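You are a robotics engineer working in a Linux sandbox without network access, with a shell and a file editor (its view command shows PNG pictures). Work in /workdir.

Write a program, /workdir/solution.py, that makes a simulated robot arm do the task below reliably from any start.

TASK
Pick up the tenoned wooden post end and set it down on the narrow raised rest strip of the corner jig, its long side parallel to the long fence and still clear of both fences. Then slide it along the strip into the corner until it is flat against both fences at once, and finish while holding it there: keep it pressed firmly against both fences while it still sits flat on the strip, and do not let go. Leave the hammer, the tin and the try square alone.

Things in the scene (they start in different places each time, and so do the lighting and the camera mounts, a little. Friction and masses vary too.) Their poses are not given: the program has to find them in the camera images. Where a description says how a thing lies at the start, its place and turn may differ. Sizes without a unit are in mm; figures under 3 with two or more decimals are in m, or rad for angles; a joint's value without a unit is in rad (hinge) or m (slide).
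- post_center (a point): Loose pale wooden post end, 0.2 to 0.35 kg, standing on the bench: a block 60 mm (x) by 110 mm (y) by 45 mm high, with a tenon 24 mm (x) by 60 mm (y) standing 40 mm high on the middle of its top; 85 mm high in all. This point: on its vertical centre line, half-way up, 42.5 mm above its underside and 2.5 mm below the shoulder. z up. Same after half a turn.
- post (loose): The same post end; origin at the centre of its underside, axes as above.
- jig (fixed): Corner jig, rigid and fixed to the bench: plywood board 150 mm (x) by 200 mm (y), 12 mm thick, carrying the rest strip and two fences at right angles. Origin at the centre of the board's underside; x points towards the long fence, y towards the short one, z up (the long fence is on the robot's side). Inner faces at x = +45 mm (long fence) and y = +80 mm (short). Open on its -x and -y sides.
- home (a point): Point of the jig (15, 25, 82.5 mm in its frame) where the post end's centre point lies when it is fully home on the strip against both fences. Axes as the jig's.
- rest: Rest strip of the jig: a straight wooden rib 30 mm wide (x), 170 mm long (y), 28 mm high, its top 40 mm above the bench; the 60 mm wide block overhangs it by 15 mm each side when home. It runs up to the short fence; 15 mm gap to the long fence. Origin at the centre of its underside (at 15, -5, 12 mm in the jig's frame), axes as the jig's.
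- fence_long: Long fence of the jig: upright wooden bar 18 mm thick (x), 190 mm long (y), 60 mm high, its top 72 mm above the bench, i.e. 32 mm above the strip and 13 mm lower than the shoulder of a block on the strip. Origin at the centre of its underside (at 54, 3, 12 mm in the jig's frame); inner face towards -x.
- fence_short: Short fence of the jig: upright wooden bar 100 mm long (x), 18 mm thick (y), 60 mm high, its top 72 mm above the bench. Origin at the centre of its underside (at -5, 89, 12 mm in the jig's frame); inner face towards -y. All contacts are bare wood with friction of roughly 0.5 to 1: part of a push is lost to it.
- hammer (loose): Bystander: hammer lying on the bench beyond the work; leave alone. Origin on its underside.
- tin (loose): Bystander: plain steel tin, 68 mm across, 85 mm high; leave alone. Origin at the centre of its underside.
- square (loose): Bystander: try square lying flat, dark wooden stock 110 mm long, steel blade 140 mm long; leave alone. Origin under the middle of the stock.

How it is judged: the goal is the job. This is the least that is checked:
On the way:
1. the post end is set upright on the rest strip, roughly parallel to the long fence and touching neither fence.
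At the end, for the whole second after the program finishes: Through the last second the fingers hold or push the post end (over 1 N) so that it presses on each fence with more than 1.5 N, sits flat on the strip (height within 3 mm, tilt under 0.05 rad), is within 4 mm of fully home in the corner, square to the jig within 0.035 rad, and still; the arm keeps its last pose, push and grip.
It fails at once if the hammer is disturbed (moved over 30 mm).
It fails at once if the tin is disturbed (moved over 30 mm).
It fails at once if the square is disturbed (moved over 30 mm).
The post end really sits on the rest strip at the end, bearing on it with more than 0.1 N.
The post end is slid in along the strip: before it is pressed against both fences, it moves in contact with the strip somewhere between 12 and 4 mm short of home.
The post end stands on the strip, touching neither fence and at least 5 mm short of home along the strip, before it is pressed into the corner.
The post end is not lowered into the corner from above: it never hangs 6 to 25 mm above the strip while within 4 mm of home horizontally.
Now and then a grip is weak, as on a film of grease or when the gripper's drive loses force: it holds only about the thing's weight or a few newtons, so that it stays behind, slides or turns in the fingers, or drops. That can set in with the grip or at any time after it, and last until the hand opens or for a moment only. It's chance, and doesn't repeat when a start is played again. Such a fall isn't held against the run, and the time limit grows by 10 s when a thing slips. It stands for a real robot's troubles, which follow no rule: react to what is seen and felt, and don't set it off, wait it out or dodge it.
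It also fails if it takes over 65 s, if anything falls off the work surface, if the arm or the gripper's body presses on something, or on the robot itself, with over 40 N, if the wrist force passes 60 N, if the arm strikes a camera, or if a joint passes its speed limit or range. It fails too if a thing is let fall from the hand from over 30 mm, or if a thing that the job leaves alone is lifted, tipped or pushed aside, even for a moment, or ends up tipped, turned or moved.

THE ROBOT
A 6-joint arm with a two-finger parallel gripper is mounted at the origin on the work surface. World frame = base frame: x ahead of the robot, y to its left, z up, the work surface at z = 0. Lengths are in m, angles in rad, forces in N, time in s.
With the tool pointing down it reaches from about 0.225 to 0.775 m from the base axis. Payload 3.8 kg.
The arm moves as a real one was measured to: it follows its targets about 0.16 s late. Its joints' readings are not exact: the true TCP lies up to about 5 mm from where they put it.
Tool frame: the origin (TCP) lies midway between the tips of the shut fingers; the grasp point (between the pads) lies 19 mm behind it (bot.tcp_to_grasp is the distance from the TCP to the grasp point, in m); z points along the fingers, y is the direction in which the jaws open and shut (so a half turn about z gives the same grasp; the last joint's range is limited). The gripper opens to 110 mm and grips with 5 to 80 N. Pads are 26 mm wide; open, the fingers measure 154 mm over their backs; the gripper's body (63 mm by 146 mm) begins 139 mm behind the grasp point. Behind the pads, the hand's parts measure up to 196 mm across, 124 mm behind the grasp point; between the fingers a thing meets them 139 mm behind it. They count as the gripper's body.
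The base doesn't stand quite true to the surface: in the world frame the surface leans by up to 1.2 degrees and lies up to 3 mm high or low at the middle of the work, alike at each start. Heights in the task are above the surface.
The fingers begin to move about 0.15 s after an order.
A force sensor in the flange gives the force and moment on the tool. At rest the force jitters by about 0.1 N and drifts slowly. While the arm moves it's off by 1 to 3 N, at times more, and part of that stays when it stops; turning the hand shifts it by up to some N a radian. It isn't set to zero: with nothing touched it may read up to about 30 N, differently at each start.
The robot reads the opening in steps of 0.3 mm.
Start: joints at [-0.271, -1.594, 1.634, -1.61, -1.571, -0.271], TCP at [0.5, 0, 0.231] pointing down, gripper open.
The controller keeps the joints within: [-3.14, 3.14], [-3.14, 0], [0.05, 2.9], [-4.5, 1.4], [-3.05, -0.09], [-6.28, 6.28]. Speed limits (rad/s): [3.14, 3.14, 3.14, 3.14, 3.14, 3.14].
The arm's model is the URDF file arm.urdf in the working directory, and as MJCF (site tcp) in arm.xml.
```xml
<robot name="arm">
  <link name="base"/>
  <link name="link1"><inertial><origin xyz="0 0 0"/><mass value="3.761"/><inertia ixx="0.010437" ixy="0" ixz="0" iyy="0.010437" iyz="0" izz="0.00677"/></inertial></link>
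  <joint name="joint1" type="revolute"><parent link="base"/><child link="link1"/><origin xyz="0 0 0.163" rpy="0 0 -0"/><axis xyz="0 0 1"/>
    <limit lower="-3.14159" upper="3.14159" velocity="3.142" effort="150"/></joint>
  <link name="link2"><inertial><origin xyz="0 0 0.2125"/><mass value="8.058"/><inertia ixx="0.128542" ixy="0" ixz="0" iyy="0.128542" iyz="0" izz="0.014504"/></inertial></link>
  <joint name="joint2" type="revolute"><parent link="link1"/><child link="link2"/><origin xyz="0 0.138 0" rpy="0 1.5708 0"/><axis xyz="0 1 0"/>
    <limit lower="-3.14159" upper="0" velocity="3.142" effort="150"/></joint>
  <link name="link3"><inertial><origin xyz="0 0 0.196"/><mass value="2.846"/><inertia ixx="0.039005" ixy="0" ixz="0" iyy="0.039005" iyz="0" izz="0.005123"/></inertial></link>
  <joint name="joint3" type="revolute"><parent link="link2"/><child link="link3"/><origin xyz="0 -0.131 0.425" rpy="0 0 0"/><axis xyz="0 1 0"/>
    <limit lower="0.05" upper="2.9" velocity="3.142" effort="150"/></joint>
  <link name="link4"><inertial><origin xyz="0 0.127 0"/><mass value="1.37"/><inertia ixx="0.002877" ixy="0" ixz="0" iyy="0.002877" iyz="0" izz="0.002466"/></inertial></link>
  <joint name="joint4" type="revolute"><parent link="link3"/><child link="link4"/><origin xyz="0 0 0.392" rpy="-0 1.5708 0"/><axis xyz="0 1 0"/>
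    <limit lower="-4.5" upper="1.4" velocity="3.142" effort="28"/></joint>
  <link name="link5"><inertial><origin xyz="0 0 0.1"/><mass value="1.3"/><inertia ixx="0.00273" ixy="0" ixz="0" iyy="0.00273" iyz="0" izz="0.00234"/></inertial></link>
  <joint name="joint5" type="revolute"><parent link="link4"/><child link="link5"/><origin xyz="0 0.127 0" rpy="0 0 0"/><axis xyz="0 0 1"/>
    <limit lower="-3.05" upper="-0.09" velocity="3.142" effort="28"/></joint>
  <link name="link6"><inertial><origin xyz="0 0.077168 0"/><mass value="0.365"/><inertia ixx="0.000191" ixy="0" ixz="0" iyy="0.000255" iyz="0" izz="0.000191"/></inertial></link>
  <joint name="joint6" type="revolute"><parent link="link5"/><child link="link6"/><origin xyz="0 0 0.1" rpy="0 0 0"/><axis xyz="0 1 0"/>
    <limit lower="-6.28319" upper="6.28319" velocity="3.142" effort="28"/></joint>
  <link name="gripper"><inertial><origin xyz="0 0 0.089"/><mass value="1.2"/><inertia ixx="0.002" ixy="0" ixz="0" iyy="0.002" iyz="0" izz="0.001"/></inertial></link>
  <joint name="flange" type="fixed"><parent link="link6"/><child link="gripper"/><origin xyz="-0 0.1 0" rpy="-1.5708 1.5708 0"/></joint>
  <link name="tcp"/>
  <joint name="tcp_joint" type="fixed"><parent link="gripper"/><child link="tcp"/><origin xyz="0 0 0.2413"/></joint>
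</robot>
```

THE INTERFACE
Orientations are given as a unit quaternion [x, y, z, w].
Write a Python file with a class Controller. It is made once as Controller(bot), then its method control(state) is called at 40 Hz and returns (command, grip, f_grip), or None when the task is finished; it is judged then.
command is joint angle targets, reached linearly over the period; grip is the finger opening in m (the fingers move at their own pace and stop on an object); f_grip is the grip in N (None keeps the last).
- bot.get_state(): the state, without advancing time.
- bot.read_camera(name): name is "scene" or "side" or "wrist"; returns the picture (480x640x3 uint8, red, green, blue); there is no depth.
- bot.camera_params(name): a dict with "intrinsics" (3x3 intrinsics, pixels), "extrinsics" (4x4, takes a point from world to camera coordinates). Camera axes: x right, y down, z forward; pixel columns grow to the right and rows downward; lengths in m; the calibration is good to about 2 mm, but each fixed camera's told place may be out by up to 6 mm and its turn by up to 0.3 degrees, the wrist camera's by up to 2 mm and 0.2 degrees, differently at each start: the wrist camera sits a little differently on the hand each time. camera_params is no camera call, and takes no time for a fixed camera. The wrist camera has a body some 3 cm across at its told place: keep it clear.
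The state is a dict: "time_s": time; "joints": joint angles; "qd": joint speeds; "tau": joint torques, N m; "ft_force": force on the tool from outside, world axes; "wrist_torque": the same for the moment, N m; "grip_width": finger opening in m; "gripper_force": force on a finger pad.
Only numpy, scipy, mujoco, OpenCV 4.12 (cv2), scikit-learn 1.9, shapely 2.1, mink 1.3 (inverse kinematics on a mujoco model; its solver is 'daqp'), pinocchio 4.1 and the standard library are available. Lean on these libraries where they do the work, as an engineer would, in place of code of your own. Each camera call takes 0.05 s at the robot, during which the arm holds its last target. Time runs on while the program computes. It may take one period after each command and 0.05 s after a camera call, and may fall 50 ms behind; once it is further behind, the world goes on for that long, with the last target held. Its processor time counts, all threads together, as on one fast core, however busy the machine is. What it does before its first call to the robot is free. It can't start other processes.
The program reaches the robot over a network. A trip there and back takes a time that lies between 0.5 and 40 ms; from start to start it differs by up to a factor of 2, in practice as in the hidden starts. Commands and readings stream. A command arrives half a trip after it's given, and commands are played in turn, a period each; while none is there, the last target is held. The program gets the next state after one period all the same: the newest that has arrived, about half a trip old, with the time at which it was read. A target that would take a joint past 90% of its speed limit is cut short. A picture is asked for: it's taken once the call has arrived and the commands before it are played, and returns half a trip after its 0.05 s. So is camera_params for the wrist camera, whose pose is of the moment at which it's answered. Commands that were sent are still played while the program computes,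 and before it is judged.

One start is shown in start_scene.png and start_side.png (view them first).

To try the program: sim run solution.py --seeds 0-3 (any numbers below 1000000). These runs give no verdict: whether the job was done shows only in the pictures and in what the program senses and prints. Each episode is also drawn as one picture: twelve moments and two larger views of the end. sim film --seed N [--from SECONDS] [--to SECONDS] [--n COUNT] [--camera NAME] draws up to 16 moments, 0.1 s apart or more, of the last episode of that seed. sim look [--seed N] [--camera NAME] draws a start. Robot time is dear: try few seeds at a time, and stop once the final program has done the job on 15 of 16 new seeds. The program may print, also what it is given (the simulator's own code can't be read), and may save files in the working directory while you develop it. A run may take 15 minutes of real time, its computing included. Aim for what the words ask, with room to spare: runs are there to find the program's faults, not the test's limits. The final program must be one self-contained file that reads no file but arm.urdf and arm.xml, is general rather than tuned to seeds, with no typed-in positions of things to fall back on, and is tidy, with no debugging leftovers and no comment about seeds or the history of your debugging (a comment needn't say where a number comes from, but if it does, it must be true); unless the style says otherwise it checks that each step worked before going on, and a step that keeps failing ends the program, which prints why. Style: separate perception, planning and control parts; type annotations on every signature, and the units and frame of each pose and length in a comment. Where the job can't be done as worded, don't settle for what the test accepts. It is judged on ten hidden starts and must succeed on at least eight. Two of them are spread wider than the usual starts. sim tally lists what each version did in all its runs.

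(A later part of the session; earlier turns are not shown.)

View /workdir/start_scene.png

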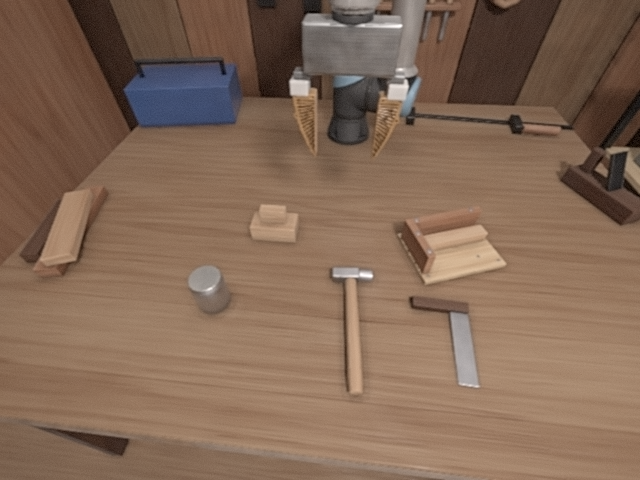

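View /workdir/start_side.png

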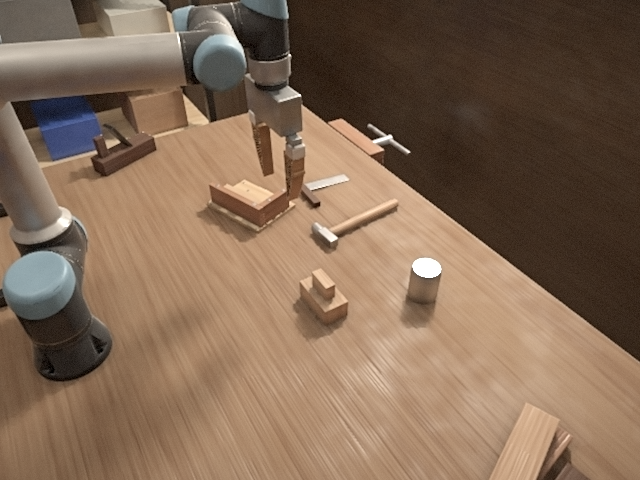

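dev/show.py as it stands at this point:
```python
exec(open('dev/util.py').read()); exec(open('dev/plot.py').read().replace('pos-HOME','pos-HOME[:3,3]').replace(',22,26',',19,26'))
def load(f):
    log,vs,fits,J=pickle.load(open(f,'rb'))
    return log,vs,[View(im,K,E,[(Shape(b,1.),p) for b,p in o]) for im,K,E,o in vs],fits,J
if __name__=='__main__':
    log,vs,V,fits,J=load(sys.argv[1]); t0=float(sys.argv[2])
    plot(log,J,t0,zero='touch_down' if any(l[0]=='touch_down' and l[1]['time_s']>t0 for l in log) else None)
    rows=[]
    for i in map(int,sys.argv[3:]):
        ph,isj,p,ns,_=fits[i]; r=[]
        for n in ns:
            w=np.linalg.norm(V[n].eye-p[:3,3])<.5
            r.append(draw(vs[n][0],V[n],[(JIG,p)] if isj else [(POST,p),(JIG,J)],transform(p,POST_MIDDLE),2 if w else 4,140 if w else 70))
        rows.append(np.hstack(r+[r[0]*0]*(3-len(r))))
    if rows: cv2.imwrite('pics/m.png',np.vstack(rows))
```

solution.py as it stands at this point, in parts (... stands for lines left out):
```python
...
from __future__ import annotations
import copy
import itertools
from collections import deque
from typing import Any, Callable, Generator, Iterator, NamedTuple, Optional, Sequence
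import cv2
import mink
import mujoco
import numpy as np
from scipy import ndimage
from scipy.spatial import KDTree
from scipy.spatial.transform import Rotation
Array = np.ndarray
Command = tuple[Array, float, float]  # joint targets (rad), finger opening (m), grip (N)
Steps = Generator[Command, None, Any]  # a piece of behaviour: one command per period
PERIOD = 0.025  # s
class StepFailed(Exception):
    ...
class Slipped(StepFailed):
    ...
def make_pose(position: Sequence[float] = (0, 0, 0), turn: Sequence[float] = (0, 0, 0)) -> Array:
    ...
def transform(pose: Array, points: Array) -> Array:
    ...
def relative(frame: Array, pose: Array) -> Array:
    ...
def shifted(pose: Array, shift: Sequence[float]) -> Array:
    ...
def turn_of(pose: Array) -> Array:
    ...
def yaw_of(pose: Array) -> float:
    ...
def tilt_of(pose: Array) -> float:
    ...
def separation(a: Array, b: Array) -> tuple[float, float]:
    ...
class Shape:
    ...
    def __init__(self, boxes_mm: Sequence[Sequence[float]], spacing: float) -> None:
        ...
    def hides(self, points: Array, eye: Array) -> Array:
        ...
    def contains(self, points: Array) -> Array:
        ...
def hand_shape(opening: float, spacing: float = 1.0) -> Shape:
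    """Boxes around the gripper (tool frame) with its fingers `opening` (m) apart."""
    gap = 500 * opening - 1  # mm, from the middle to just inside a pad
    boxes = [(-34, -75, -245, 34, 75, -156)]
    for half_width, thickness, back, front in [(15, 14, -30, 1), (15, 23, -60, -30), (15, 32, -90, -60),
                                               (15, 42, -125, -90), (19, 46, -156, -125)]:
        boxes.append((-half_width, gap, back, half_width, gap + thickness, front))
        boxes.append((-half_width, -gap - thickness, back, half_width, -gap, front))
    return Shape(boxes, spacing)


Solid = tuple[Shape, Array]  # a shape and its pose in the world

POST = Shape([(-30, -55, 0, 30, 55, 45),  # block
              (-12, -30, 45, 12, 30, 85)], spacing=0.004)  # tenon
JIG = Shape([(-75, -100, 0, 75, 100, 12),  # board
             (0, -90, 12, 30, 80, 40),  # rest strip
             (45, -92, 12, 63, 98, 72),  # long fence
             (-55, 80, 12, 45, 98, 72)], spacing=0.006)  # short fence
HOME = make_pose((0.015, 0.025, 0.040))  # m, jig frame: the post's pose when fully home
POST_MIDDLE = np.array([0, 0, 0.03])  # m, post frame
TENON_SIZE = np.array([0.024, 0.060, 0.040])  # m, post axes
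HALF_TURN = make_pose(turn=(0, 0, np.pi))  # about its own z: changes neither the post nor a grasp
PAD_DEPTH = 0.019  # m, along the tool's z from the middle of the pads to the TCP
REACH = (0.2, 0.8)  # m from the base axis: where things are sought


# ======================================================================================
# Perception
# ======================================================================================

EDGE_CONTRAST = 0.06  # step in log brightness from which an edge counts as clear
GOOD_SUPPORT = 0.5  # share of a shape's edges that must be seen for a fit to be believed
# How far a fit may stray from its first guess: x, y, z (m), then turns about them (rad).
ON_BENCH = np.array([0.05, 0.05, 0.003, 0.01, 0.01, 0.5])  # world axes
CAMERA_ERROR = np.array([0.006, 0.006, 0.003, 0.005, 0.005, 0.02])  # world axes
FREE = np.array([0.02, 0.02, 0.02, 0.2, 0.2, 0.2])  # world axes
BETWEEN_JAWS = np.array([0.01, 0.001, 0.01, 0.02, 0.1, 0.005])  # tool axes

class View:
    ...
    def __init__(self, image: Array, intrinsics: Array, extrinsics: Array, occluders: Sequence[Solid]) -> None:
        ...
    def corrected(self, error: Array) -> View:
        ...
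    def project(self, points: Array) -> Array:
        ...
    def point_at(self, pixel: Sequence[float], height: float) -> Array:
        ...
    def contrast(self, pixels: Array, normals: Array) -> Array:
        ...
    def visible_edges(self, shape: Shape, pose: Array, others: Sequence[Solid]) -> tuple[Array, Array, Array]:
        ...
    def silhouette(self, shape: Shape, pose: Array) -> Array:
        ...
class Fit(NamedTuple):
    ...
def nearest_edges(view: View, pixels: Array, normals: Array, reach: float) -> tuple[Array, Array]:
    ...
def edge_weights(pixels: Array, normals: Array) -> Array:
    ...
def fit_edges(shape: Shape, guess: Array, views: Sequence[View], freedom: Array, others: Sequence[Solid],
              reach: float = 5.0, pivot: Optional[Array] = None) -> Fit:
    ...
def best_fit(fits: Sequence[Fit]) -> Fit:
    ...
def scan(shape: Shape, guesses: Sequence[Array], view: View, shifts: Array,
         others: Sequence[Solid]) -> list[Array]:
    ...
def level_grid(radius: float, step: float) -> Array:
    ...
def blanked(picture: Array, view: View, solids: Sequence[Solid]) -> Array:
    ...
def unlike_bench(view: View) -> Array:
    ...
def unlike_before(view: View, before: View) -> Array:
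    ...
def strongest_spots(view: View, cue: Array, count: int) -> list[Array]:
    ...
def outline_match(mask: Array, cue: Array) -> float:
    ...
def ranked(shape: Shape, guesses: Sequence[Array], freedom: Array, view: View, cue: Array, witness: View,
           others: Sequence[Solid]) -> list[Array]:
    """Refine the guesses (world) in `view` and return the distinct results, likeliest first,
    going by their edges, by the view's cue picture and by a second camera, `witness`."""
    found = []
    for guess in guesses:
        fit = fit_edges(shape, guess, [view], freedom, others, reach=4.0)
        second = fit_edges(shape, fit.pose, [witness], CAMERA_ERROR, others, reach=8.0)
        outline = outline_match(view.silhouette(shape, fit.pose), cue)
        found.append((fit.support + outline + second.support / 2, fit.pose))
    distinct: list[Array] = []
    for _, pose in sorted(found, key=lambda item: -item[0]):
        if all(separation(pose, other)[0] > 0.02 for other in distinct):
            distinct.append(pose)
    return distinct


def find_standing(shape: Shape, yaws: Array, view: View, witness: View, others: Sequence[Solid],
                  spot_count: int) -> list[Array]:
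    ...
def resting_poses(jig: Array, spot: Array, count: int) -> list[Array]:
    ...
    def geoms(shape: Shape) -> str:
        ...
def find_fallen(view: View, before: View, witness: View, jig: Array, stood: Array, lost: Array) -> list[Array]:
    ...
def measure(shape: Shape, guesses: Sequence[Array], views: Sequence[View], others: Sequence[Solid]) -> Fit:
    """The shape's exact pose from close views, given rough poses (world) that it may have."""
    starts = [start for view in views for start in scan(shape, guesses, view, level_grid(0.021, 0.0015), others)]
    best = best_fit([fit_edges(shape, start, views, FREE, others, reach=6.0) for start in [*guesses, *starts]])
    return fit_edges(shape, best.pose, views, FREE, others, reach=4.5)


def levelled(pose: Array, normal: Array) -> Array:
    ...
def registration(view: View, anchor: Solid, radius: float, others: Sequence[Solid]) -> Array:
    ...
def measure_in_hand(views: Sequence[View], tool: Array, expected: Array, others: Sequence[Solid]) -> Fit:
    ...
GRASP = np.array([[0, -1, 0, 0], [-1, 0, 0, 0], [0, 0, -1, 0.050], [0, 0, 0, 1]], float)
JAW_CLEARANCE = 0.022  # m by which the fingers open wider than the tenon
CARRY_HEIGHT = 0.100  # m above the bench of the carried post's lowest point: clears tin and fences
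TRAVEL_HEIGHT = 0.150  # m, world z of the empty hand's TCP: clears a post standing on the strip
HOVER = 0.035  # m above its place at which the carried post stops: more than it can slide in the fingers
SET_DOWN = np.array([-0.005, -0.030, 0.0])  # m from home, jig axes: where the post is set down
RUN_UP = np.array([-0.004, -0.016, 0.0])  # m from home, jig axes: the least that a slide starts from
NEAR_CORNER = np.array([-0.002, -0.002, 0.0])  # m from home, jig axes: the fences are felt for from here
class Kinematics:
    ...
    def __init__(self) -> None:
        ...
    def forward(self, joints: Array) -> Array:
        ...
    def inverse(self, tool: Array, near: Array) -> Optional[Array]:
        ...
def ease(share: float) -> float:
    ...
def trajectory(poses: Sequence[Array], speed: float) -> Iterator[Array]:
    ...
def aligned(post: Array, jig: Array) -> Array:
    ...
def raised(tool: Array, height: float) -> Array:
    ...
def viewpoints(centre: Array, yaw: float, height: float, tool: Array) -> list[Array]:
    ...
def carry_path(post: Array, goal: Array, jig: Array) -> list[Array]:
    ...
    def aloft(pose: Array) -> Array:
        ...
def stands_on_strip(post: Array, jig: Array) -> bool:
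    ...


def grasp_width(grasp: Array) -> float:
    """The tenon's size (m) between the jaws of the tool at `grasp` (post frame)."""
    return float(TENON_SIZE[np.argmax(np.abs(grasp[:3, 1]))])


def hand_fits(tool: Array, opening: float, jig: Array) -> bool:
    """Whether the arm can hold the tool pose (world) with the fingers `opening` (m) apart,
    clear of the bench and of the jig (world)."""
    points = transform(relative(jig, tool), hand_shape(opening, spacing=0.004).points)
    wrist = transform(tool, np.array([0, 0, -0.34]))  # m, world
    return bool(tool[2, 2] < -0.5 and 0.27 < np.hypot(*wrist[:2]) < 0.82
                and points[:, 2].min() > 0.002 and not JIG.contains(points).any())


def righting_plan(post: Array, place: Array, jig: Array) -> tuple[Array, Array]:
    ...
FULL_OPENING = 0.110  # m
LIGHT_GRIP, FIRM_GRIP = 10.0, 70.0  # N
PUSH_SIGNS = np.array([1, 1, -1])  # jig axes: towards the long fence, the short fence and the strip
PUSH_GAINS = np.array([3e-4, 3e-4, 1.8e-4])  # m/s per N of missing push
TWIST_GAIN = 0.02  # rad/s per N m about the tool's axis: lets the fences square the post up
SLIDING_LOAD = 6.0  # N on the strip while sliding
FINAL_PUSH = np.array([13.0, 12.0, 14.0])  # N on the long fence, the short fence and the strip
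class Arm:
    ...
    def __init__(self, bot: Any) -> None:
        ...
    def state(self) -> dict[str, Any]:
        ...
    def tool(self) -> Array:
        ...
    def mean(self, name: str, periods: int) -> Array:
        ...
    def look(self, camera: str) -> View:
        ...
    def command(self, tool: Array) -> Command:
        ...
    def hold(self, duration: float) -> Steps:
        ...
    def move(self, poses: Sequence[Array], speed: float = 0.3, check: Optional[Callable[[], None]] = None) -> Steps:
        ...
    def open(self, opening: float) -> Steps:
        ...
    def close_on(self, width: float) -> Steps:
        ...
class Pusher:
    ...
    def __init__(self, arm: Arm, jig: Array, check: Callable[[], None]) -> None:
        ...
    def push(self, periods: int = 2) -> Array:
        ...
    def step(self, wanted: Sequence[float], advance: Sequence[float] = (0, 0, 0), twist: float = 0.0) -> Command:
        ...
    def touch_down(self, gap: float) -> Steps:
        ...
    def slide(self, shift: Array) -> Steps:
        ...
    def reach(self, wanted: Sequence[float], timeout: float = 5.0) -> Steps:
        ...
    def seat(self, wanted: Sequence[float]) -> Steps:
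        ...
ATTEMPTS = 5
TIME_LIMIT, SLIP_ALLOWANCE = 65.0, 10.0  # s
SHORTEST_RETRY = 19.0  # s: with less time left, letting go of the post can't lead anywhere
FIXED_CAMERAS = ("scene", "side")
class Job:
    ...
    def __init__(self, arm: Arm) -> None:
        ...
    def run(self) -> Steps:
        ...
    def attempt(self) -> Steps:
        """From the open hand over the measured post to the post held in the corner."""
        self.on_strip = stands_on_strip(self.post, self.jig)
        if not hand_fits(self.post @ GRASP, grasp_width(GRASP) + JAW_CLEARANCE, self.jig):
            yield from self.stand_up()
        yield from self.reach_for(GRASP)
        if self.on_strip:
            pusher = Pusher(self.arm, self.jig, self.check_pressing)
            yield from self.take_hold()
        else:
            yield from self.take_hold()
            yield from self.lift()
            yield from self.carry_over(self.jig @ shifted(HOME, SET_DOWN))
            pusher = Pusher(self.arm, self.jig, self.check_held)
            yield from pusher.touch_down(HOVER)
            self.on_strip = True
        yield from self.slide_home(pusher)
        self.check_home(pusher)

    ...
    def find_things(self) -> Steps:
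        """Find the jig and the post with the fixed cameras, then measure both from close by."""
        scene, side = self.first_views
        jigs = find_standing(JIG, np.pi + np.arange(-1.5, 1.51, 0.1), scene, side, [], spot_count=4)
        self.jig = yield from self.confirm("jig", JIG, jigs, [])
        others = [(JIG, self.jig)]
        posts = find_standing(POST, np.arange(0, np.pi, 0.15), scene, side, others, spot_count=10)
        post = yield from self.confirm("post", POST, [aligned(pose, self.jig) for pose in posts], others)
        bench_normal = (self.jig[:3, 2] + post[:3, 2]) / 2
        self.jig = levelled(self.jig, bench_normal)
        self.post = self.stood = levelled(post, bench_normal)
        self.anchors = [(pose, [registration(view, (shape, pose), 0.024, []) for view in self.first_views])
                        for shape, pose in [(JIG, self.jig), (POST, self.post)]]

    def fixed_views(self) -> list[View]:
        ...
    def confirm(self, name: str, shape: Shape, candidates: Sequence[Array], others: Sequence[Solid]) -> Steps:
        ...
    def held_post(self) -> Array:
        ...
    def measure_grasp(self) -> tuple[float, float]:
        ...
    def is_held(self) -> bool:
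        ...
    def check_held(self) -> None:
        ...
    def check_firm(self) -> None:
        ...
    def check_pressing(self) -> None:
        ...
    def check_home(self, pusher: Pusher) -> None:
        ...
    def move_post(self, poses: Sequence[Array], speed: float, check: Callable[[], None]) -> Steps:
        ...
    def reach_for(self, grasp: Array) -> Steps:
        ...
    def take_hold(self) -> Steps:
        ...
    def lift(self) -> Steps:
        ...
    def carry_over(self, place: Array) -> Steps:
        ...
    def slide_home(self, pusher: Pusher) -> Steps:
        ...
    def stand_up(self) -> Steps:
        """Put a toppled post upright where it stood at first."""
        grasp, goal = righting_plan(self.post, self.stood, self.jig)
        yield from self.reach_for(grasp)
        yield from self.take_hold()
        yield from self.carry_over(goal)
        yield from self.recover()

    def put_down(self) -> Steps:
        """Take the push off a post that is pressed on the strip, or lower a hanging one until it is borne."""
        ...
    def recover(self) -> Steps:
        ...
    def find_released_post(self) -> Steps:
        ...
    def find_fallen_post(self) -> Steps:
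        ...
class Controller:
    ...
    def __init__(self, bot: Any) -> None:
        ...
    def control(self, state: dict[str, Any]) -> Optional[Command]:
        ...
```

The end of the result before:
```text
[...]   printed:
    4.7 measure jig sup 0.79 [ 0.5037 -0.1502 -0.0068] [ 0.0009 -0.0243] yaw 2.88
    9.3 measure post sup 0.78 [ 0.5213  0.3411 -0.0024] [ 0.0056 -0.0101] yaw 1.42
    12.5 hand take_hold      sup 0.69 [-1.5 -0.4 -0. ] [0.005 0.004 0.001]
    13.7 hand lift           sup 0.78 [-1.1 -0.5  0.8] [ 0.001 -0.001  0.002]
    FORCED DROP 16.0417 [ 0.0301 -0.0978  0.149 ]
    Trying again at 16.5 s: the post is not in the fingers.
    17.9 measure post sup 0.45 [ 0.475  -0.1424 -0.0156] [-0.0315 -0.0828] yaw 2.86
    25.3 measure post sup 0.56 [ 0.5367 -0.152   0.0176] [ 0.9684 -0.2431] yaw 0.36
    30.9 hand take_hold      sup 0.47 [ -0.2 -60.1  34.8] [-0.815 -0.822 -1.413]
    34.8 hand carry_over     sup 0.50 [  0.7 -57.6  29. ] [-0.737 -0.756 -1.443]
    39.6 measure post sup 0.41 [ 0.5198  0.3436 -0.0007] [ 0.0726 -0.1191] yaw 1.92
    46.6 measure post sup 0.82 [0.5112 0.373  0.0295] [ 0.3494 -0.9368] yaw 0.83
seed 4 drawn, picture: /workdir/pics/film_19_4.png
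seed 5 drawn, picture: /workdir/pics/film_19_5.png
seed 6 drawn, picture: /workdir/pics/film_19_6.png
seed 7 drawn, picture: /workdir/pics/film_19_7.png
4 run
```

```bash
cd /workdir; sim film --seed 7 --from 25 --to 49.4 --n 16 --camera scene; python3 dev/show.py data/run_047_077.pkl 10 4 5 7 9; cp pics/m.png pics/m5.png
```

View /workdir/pics/film_19_4.png

View /workdir/pics/m5.png

View /workdir/pics/film_19_7.png

```text
picture: /workdir/pics/part_0_7.png
```

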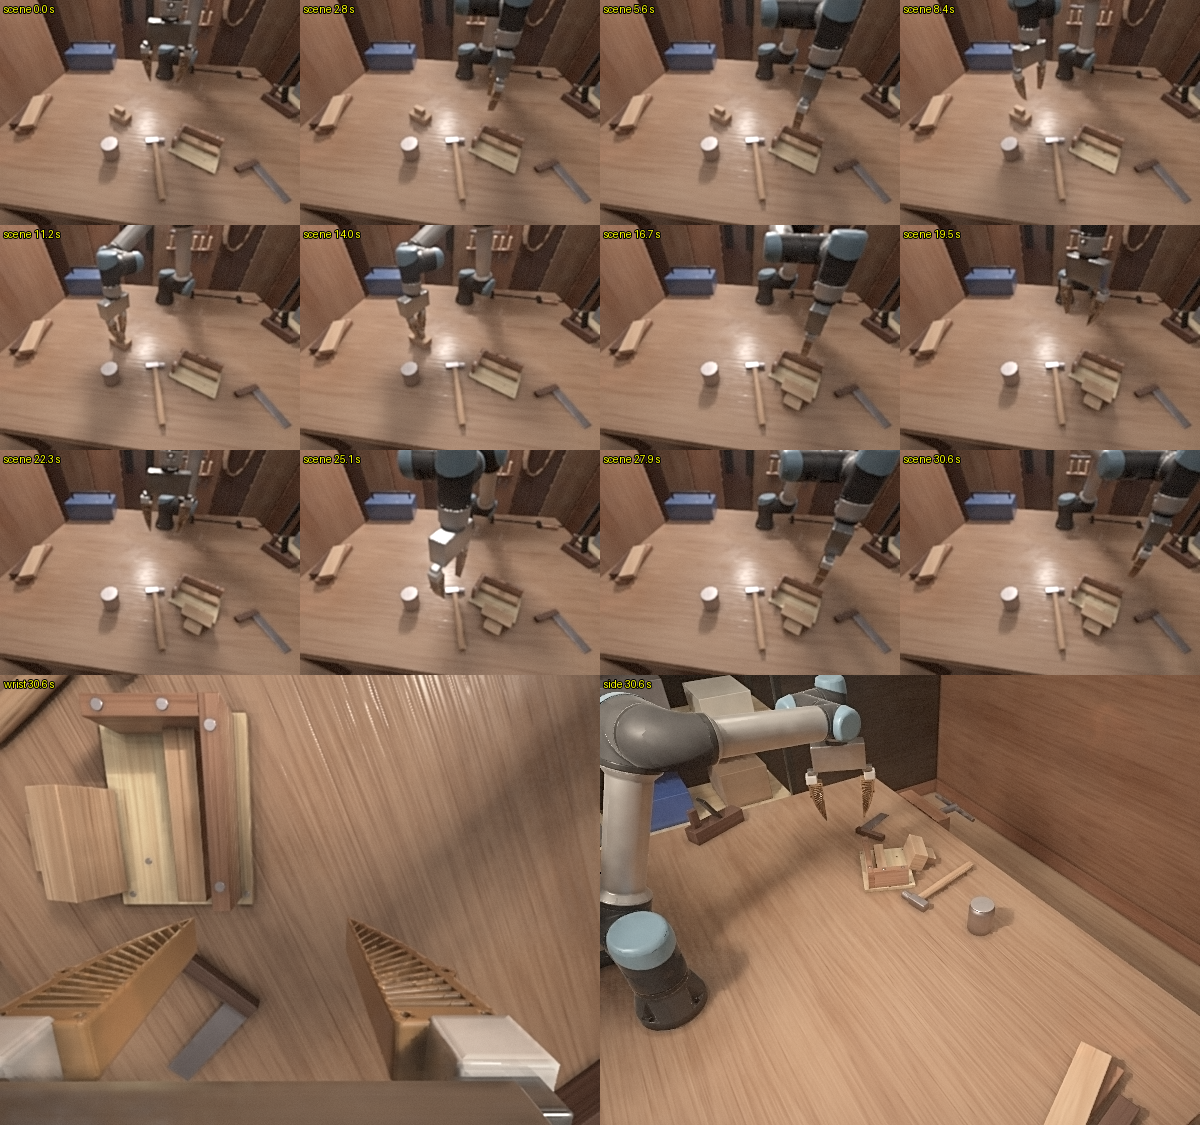

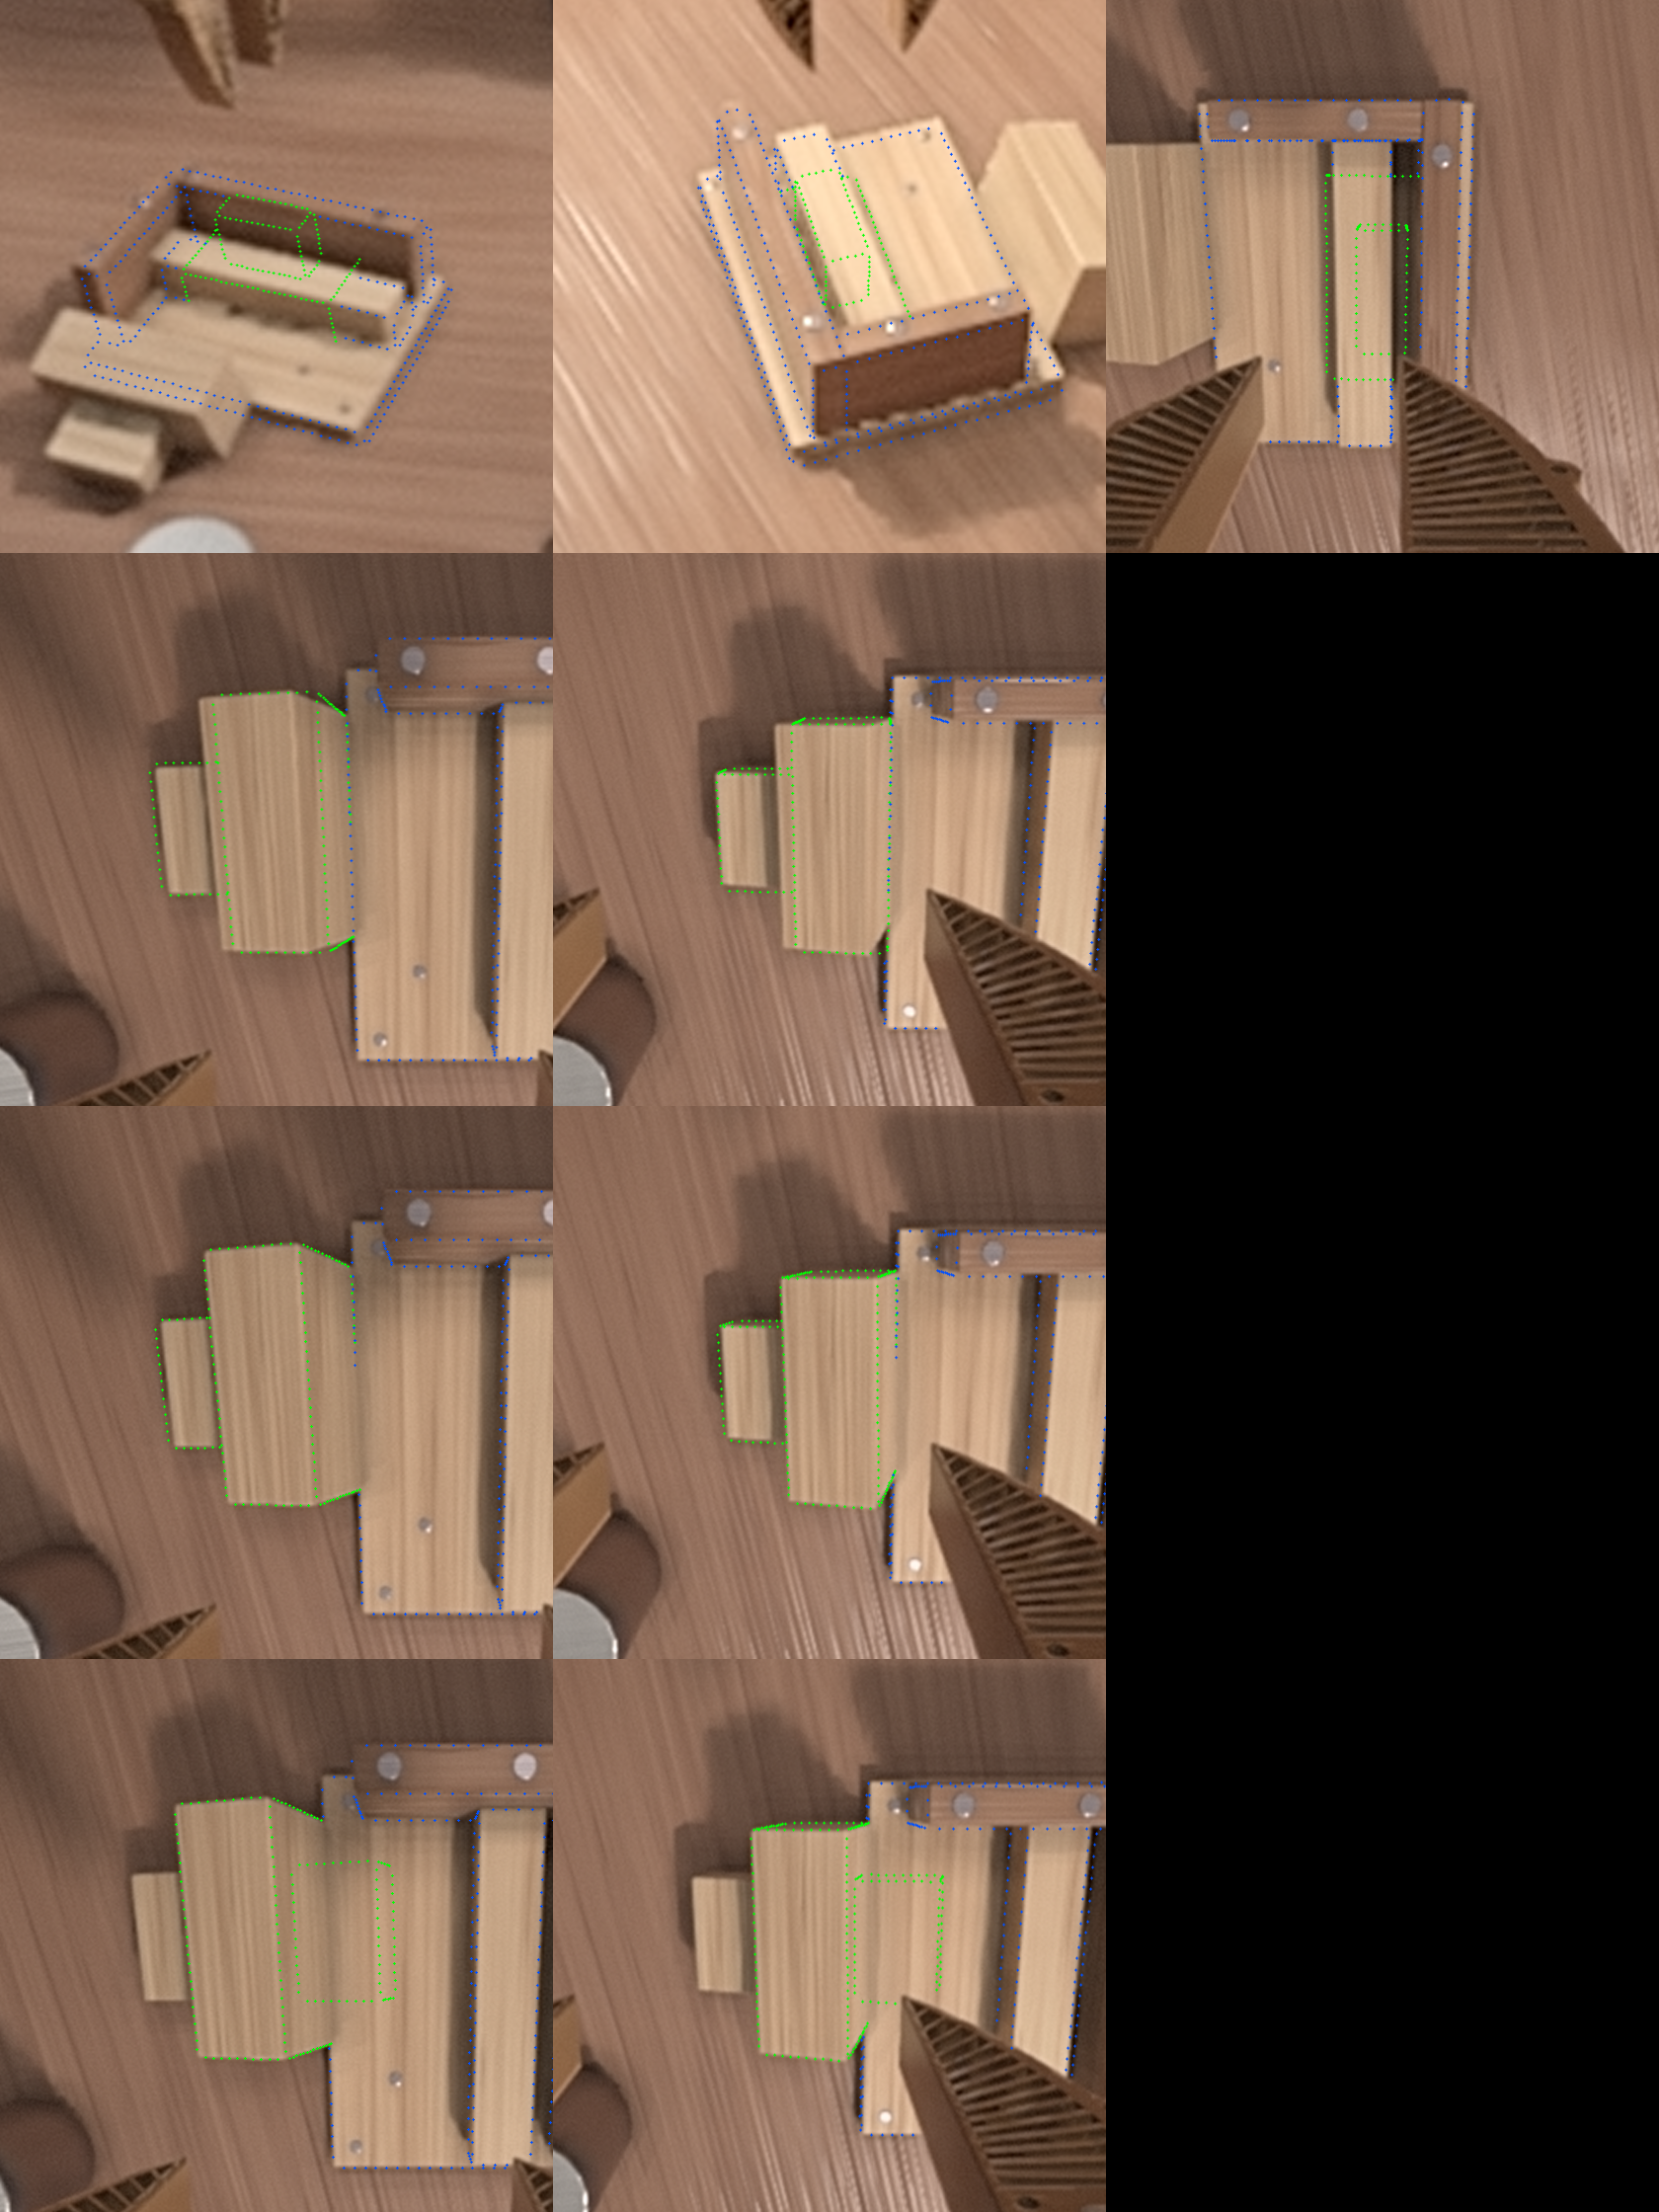

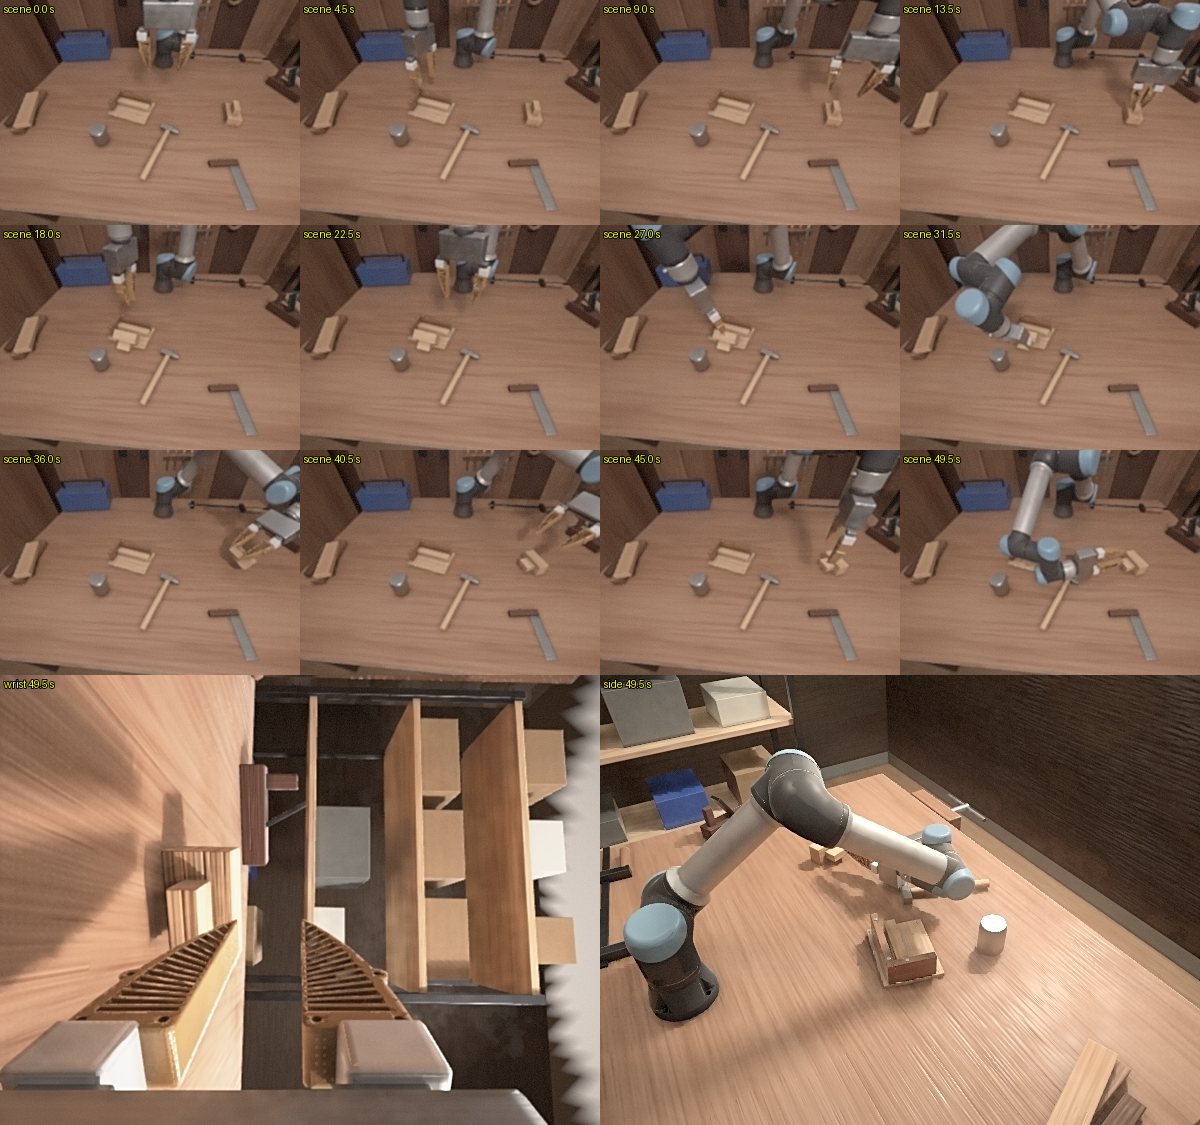

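```bash
cd /workdir; mkdir -p data/drop; mv data/run_047_077.pkl data/run_067_117.pkl data/run_060_110.pkl data/drop/; python3 - <<'E'
exec(open('dev/ed.py').read())
rep('''    return fit_edges(shape, best.pose, views, FREE, others, reach=4.5)
''','''    random = np.random.default_rng(0)
    for _ in range(20):  # a middling fit has often caught on wood grain or a shadow: shake it loose
        if not 0.45 < best.support < 0.7:
            break
        start = best.pose @ make_pose(random.normal(0, 0.003, 3), random.normal(0, 0.07, 3))
        best = best_fit([best, fit_edges(shape, start, views, FREE, others, reach=8.0)])
    return fit_edges(shape, best.pose, views, FREE, others, reach=4.5)
''')
rep("for start in scan(shape, guesses, view, level_grid(0.021, 0.0015), others)]","for start in scan(shape, guesses, view, level_grid(0.021, 0.0015), others)[:4]]")
rep("if all(separation(pose, other)[0] > 0.02 for other in distinct):","if all(np.any(np.greater(separation(pose, other), (0.02, 0.3))) for other in distinct):")
rep("near[:5]","near[:8]")
rep("GOOD_SUPPORT = 0.5 ","GOOD_SUPPORT = 0.52 ")
between("def hand_fits","# =====",'''def hand_fits(tool: Array, hand: Shape, jig: Array) -> bool:
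    """Whether the arm can hold the `hand` at the tool pose (world) with its fingers clear of the
    bench and the jig (world), and its body and camera above everything on the bench."""
    to_jig = relative(jig, tool)
    points = transform(to_jig, hand.points)
    wrist = transform(tool, np.array([0, 0, -0.34]))  # m, world
    return bool(0.22 < np.hypot(*wrist[:2]) < 0.82 and transform(to_jig, HAND_BULK.corners)[..., 2].min() > 0.09
                and points[:, 2].min() > 0.002 and not JIG.contains(points).any())


def open_hand(grasp: Array) -> Shape:
    """The hand (tool frame) as it is opened for `grasp` (post frame)."""
    return hand_shape(grasp_width(grasp) + JAW_CLEARANCE, spacing=0.004)


def is_graspable(post: Array, jig: Array) -> bool:
    """Whether the usual grasp can be taken on the post (world) with the jig (world) where it is."""
    return tilt_of(post) < 0.6 and hand_fits(post @ GRASP, open_hand(GRASP), jig)


def righting_plan(post: Array, place: Array, jig: Array) -> tuple[Array, Array]:
    """A slanted grasp (tool in the post frame) on the toppled post (world), and the upright pose
    (world) at `place` (world) into which it can put it. Prefers a steep hand, a deep grip and little turning."""
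    def cost(tool: Array) -> float:
        """How awkward a tool pose (world) is."""
        return (1 + tool[2, 2]) + 0.1 * separation(jig @ GRASP, tool)[1]

    goals = [place @ make_pose(turn=(0, 0, yaw)) for yaw in np.arange(0, 2 * np.pi, np.pi / 6)]
    options = []
    for quarter in range(4):
        tenon = make_pose((0, 0, 0.071), (0, 0, quarter * np.pi / 2))  # m, post frame: where the tool aims
        hand = open_hand(tenon @ GRASP)
        for slant, depth in itertools.product(np.radians(np.arange(-60, 61, 10)), (PAD_DEPTH, 0.011, 0.004)):
            grasp = tenon @ make_pose(turn=(slant, 0, 0)) @ shifted(GRASP, (0, 0, -GRASP[2, 3] - depth))
            if hand_fits(post @ grasp, hand, jig):
                options += [(cost(post @ grasp) + cost(goal @ grasp) - 20 * depth, grasp, goal)
                            for goal in goals if hand_fits(goal @ grasp, hand, jig)]
    if not options:
        raise StepFailed("the post lies so that its tenon can't be gripped")
    return min(options, key=lambda option: option[0])[1:]


''')
rep("HOME = make","HAND_BULK = Shape([(-34, -75, -245, 34, 75, -156),  # tool frame: the gripper's body\n                   (-100, -37, -236, -68, -5, -204)], spacing=1.0)  # the wrist camera\nHOME = make")
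rep('''        if not hand_fits(self.post @ GRASP, grasp_width(GRASP) + JAW_CLEARANCE, self.jig):
''','''        if not is_graspable(self.post, self.jig):
''')
rep('''        yield from self.carry_over(goal)
        yield from self.recover()
''','''        yield from self.carry_over(goal)
        yield from self.recover()
        if not is_graspable(self.post, self.jig):
            raise StepFailed("the post did not stay upright")
''')
rep("(self.jig[:3, 2] + post[:3, 2]) / 2","0.7 * self.jig[:3, 2] + 0.3 * post[:3, 2]  # the larger thing shows its tilt better")
save()
E
cat > dev/t10.py <<'E'
__name__='x'; exec(open('dev/show.py').read())
log,vs,V,fits,J=load('data/drop/run_047_077.pkl')
err=[registration(v,(JIG,J),.024,[]) for v in V[:2]]
for i in (5,7,9,11):
    ns=fits[i][3]; t=time.process_time(); fx=[V[ns[0]-2].corrected(err[0]),V[ns[0]-1].corrected(err[1])]
    c=find_fallen(fx[0],V[0],fx[1],J,fits[1][2],J); t1=time.process_time()
    near=[p for p in c if separation(p,c[0])[0]<.1]
    for extra in ([],fx):
        t2=time.process_time();r=measure(POST,near[:8],[V[n] for n in ns]+extra,[(JIG,J)]); print(len(near),round(r.support,2),r.pose[:3,3],r.pose[:3,2],round(t1-t,1),round(time.process_time()-t2,1))
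    try: g,goal=righting_plan(r.pose,fits[1][2],J); print('   plan',g[:3,3],(r.pose@g)[:3,2],(goal@g)[:3,2])
    except StepFailed as e: print(e)
E
OMP_NUM_THREADS=1 python3 dev/t10.py
```

```text
7 0.71 [ 0.5493 -0.2621  0.0314] [ 0.9435 -0.1794 -0.2785] 0.8 0.4
7 0.73 [ 0.5493 -0.262   0.0315] [ 0.9438 -0.1796 -0.2773] 0.8 1.1
the post lies so that its tenon can't be gripped
8 0.78 [ 0.5493 -0.2621  0.0313] [ 0.9435 -0.1807 -0.2777] 0.8 0.4
8 0.73 [ 0.5493 -0.2621  0.0315] [ 0.9436 -0.1804 -0.2775] 0.8 1.2
the post lies so that its tenon can't be gripped
8 0.77 [ 0.5493 -0.2621  0.0313] [ 0.9435 -0.1809 -0.2776] 0.8 0.4
8 0.74 [ 0.5493 -0.2621  0.0314] [ 0.944 -0.181 -0.276] 0.8 1.2
the post lies so that its tenon can't be gripped
8 0.8 [ 0.5493 -0.262   0.0314] [ 0.9434 -0.1817 -0.2773] 0.8 0.4
8 0.74 [ 0.5493 -0.262   0.0315] [ 0.9435 -0.1811 -0.2776] 0.8 1.2
the post lies so that its tenon can't be gripped
```

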